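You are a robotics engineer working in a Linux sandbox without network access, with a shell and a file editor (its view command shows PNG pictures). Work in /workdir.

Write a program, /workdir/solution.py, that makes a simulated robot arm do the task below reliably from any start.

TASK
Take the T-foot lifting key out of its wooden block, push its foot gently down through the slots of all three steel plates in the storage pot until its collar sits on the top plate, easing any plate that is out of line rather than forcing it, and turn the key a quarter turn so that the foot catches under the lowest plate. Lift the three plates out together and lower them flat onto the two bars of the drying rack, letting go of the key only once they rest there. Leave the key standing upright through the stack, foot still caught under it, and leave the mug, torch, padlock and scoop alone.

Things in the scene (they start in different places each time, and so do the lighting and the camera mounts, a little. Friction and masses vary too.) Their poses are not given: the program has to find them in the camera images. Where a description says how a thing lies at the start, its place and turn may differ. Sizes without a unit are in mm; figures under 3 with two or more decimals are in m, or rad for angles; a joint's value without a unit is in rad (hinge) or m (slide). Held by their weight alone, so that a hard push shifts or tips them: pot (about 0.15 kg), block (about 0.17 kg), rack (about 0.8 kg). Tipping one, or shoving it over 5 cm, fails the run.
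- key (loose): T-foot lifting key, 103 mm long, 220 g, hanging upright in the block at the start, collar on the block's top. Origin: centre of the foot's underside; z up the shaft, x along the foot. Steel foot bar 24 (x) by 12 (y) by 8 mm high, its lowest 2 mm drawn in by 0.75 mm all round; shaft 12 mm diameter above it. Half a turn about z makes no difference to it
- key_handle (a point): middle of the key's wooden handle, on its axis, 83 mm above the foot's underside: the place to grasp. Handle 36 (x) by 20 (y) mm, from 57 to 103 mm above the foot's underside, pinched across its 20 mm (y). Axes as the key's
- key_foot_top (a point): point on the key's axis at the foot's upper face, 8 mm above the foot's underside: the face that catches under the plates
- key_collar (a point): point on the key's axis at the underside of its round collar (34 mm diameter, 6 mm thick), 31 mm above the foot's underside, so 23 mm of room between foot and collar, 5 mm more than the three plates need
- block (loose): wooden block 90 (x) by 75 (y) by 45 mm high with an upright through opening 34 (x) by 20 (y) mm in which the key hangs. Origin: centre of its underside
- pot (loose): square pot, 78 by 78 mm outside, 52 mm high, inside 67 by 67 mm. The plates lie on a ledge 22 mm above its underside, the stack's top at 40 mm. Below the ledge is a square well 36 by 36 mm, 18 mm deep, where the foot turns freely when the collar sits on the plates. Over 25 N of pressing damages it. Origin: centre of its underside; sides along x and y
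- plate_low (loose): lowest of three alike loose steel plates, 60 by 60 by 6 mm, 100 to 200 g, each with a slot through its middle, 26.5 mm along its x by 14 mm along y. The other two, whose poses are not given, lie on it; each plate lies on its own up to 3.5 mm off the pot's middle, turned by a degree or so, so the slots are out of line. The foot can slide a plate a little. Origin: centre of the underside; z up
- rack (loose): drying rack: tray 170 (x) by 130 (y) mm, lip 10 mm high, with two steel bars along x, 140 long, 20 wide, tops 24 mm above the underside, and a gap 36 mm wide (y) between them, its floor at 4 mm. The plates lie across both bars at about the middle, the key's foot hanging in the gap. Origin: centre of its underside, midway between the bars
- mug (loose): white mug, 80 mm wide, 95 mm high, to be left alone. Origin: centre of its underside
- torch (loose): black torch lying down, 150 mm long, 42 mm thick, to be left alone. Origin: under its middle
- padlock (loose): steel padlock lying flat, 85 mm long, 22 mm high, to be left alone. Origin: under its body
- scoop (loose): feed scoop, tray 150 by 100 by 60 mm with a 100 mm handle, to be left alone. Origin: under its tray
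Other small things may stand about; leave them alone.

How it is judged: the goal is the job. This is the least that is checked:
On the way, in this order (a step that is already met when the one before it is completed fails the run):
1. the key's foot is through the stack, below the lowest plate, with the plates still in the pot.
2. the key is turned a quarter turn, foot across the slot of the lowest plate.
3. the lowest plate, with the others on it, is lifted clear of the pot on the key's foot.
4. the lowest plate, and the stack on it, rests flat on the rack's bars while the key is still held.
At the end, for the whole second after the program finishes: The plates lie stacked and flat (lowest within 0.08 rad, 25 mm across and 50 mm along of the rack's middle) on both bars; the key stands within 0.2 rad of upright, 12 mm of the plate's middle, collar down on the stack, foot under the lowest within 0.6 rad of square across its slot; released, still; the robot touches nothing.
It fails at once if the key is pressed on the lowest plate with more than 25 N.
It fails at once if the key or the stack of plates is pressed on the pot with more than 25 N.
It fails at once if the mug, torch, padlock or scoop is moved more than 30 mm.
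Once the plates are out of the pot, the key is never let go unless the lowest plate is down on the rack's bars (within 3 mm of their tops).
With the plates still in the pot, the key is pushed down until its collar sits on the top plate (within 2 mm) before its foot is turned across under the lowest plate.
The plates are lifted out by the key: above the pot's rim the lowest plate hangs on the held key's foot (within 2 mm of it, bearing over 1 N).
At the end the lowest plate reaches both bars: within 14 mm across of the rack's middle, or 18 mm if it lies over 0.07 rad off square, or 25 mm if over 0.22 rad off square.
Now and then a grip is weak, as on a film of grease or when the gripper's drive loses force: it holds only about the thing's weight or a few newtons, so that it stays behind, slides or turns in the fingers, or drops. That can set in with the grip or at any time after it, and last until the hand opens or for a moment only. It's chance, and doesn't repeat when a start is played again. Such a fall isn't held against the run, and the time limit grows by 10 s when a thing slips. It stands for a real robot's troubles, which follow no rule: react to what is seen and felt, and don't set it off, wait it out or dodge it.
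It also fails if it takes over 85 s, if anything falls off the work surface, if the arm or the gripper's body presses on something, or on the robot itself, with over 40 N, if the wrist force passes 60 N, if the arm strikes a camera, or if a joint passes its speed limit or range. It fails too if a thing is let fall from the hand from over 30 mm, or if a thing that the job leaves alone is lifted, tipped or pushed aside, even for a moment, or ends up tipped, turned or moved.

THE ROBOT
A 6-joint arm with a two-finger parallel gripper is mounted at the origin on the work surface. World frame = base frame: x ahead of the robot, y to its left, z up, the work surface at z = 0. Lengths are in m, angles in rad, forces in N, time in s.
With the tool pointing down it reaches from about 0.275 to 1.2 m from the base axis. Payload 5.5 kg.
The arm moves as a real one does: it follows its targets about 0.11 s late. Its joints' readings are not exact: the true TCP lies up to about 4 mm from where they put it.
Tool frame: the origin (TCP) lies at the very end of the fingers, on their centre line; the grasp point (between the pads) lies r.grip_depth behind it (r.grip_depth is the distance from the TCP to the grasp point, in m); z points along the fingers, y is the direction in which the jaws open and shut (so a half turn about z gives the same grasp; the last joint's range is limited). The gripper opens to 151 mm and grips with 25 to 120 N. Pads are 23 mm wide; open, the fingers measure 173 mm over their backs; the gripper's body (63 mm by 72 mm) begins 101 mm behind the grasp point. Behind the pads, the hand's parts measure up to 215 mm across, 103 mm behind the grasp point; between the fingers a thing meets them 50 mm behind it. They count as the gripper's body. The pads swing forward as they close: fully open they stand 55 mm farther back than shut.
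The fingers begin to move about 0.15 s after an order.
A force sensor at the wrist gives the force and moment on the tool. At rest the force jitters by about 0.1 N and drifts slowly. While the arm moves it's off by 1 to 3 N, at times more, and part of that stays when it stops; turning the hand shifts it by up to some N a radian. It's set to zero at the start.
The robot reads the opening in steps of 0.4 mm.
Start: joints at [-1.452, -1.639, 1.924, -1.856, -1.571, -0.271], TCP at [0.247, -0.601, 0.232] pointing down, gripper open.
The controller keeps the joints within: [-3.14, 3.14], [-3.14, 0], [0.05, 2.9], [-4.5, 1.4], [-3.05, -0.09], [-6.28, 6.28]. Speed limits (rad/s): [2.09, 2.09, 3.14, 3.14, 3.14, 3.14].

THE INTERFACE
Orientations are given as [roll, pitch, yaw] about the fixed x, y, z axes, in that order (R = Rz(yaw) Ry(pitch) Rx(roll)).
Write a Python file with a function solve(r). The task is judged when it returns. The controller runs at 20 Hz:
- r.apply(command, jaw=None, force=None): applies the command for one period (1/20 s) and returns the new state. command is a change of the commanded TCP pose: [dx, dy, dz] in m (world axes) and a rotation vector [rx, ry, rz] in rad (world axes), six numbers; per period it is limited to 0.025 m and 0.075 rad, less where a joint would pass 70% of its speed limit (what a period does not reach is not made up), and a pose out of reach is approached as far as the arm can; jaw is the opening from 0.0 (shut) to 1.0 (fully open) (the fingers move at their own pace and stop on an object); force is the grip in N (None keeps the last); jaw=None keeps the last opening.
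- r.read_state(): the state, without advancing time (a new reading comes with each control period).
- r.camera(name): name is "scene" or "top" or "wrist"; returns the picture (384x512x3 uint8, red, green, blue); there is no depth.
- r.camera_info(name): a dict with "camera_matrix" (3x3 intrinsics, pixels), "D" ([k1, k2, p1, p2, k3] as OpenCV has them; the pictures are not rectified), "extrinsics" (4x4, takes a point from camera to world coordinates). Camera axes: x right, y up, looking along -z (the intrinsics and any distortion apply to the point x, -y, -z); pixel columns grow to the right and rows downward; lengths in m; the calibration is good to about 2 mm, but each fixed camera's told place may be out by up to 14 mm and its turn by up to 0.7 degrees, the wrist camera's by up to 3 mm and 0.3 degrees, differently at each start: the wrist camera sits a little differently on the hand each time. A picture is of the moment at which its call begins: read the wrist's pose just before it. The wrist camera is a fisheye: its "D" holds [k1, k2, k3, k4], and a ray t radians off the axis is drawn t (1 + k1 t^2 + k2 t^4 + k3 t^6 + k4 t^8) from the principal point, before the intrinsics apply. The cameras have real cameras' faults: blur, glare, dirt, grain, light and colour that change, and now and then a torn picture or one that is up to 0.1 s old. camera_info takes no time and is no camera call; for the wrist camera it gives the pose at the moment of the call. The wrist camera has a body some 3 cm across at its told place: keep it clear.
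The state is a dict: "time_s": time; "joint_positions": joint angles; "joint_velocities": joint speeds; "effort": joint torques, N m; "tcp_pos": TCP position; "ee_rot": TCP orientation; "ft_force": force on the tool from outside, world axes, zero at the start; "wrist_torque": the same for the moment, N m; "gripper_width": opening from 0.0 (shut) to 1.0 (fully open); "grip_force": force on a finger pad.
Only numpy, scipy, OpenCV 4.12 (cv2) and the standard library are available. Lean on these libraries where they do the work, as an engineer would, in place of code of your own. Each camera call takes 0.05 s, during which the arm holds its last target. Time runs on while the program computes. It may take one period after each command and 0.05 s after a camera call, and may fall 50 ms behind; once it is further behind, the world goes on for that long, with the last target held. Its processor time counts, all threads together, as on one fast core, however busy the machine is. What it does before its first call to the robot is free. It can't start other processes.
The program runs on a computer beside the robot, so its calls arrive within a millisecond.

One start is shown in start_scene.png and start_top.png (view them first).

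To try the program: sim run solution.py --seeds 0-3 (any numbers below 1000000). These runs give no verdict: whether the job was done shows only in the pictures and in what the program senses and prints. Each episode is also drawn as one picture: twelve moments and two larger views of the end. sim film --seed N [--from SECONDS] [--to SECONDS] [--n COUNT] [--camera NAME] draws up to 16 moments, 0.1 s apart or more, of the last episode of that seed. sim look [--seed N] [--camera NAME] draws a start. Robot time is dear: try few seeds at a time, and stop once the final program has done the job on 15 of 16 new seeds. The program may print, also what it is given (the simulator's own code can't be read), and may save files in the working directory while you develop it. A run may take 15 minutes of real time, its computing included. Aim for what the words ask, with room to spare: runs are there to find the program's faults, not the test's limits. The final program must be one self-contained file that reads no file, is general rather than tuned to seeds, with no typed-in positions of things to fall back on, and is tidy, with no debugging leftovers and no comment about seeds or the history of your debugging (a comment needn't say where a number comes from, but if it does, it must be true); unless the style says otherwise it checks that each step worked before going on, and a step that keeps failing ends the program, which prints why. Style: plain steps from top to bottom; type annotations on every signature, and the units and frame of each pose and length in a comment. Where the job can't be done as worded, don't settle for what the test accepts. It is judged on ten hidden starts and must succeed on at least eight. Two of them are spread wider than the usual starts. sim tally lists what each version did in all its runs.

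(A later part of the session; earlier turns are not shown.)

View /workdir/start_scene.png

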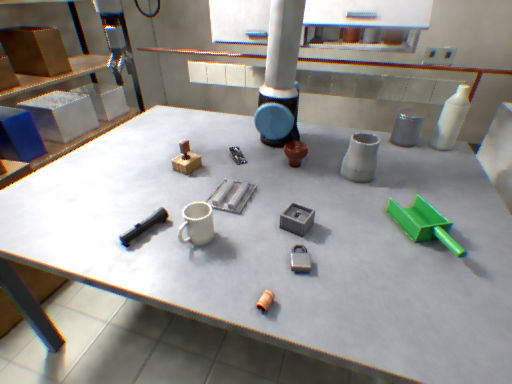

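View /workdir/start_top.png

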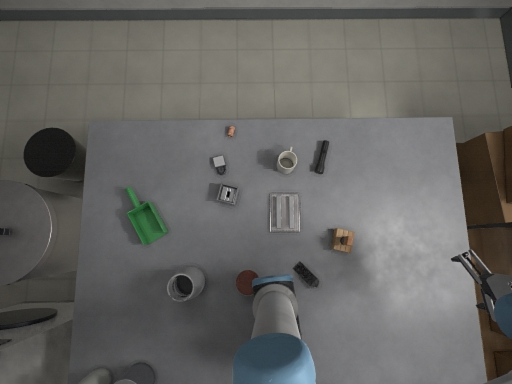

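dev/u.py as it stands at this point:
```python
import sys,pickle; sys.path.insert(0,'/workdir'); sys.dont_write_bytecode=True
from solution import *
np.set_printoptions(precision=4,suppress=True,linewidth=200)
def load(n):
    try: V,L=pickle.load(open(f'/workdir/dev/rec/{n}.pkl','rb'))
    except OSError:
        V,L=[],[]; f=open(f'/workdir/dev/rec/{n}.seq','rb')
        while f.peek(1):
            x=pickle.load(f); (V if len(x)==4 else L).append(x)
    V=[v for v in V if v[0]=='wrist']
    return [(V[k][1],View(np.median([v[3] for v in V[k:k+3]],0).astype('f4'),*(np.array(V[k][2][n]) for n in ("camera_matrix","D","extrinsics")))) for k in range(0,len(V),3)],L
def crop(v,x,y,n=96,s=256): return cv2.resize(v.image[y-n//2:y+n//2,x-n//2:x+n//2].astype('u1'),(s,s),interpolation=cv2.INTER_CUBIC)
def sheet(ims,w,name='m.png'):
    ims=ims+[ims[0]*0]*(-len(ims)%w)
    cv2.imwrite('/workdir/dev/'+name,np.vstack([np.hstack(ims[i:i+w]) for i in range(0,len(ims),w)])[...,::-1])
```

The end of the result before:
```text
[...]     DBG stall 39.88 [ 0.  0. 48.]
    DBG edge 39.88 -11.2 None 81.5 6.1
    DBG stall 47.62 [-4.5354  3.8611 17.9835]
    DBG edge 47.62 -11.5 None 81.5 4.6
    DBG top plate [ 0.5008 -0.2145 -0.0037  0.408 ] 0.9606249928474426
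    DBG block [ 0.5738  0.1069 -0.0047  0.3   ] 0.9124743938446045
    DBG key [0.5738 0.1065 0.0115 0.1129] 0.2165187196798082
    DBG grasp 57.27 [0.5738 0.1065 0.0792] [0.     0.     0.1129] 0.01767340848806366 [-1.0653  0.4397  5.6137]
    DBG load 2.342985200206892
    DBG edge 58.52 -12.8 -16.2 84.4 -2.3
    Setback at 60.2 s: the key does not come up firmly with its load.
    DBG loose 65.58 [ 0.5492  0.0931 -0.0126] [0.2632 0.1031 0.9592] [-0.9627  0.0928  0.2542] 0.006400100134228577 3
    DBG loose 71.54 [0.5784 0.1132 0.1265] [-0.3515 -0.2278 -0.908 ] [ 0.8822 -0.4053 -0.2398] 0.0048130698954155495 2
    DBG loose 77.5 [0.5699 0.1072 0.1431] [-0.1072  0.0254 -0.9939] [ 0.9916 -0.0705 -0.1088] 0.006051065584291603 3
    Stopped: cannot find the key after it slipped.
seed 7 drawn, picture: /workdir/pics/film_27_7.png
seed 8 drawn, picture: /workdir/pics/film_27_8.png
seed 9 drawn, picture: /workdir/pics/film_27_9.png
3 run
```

```bash
cd /workdir/dev; python3 -c "
from u import *
V,L=load('352587_0')
for c,j,s in L[-45::2]: print(round(s['time_s'],2),s['tcp_pos']*1e3,s['ee_rot'],s['ft_force'].round(1),round(s['gripper_width']*151,1),s['joint_positions'].round(2))
ims=[V[-4][1].image.astype('u1')]
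V,L=load('377387_0')
print([round(s['time_s'],1) for s,v in V])
for t in (24.2,33,39.9,47.6,52.5,57.3,58.5,64.3):
    ims.append(min(V,key=lambda x:abs(x[0]['time_s']-t))[1].image.astype('u1'))
sheet(ims,3)
"; cd ..; sim film --seed 7 --from 28 --to 31.7 --n 6
```

View /workdir/dev/m.png

```text
29.56 [ 611.9481 -131.9148  134.6841] [ 3.1298 -0.6933 -2.0595] [ 0.5 -0.2 -0.1] 150.9 [-0.11 -1.37  1.93 -1.82 -2.2   2.05]
29.66 [ 616.249  -126.8842  134.7384] [ 3.1299 -0.7186 -2.1371] [-0.3 -1.  -0.1] 150.9 [-0.11 -1.33  1.87 -1.73 -2.2   2.16]
29.76 [ 619.9791 -122.4522  134.7717] [ 3.1299 -0.7408 -2.2052] [ 0.4 -0.5  0. ] 150.9 [-0.11 -1.29  1.82 -1.66 -2.19  2.25]
29.86 [ 623.1262 -118.732   134.8047] [ 3.1299 -0.7597 -2.2631] [ 0.1 -0.2 -0.7] 150.9 [-0.11 -1.26  1.78 -1.59 -2.17  2.32]
29.96 [ 625.6803 -115.6689  134.8349] [ 3.1299 -0.775  -2.3102] [ 0.6 -0.5  0. ] 150.9 [-0.11 -1.24  1.74 -1.54 -2.16  2.38]
30.06 [ 627.618  -113.3374  134.8847] [ 3.13   -0.7866 -2.3459] [ 0.6  0.1 -0.1] 150.9 [-0.11 -1.22  1.72 -1.51 -2.15  2.42]
30.16 [ 628.914  -111.77    134.8751] [ 3.13   -0.7945 -2.37  ] [ 0.4 -0.9  0. ] 150.9 [-0.11 -1.2   1.7  -1.48 -2.14  2.44]
30.26 [ 629.5752 -110.9723  134.8833] [ 3.13   -0.7985 -2.3824] [ 0.4 -0.5 -0.2] 150.9 [-0.11 -1.2   1.69 -1.47 -2.14  2.46]
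30.36 [ 629.7189 -110.7222  134.9215] [ 3.13   -0.7997 -2.3859] [ 0.  -0.6 -0.2] 150.9 [-0.11 -1.19  1.69 -1.47 -2.14  2.46]
30.46 [ 629.7397 -110.67    134.9748] [ 3.1302 -0.7999 -2.3867] [ 0.1 -0.3 -0.1] 141.0 [-0.11 -1.19  1.69 -1.47 -2.14  2.46]
30.56 [ 629.7063 -110.6249  134.9866] [ 3.1301 -0.8    -2.3868] [-0.2 -0.5 -0.1] 127.2 [-0.11 -1.19  1.69 -1.47 -2.14  2.46]
30.66 [ 629.7025 -110.6223  134.999 ] [ 3.1301 -0.8    -2.3868] [-0.2 -0.4 -0.1] 109.9 [-0.11 -1.19  1.69 -1.47 -2.14  2.46]
30.76 [ 629.7    -110.6185  134.9979] [ 3.1301 -0.8    -2.3868] [-0.  -0.6 -0.1] 89.8 [-0.11 -1.19  1.69 -1.47 -2.14  2.46]
30.86 [ 629.6974 -110.6187  134.9974] [ 3.1301 -0.8    -2.3868] [-0.2 -0.5 -0.3] 72.5 [-0.11 -1.19  1.69 -1.47 -2.14  2.46]
30.96 [ 629.7182 -110.6201  134.9146] [ 3.1301 -0.7999 -2.3869] [-0.2 -0.5  0.2] 56.6 [-0.11 -1.19  1.69 -1.47 -2.14  2.46]
31.06 [ 630.0264 -110.6572  131.6606] [ 3.1311 -0.7995 -2.3875] [ 0.5 -0.6  1.8] 48.1 [-0.11 -1.19  1.69 -1.47 -2.14  2.46]
31.16 [ 630.189  -110.6668  119.3202] [ 3.1315 -0.7992 -2.3877] [ 0.3 -0.2  1.9] 48.1 [-0.11 -1.18  1.7  -1.49 -2.14  2.46]
31.26 [ 630.1519 -110.6546   99.2617] [ 3.1311 -0.7994 -2.3875] [-0.4 -0.4  0.5] 48.1 [-0.11 -1.16  1.72 -1.52 -2.14  2.46]
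31.36 [ 629.8185 -110.6241   77.3742] [ 3.1301 -0.8    -2.3868] [ 0.3 -0.7 -1.4] 48.1 [-0.11 -1.15  1.73 -1.56 -2.14  2.46]
31.46 [ 629.4395 -110.5907   60.6521] [ 3.1291 -0.8005 -2.3862] [ 0.3 -0.1 -2.3] 48.1 [-0.11 -1.13  1.74 -1.59 -2.14  2.46]
31.56 [ 628.8359 -111.0366   52.9434] [ 3.1289 -0.8006 -2.386 ] [ 0.8  0.4 -0.4] 48.1 [-0.11 -1.12  1.75 -1.6  -2.14  2.46]
31.66 [ 625.4116 -114.704    47.3037] [ 3.1304 -0.7998 -2.3868] [0.8 0.5 1. ] 48.1 [-0.11 -1.12  1.76 -1.62 -2.14  2.46]
31.76 [ 618.9911 -123.0283   40.063 ] [ 3.1356 -0.7999 -2.389 ] [ 6.9 22.3 95.7] 48.1 [-0.12 -1.13  1.79 -1.64 -2.15  2.45]
[2.7, 5.6, 9.7, 13.0, 14.7, 14.9, 18.4, 19.6, 22.6, 24.2, 25.6, 26.9, 38.3, 39.9, 47.6, 51.7, 51.8, 53.6, 53.8, 57.3, 58.5, 61.6, 62.9, 64.2, 65.6, 67.5, 68.8, 70.2, 71.5, 73.5, 74.8, 76.2, 77.5]
picture: /workdir/pics/part_0_7.png
```

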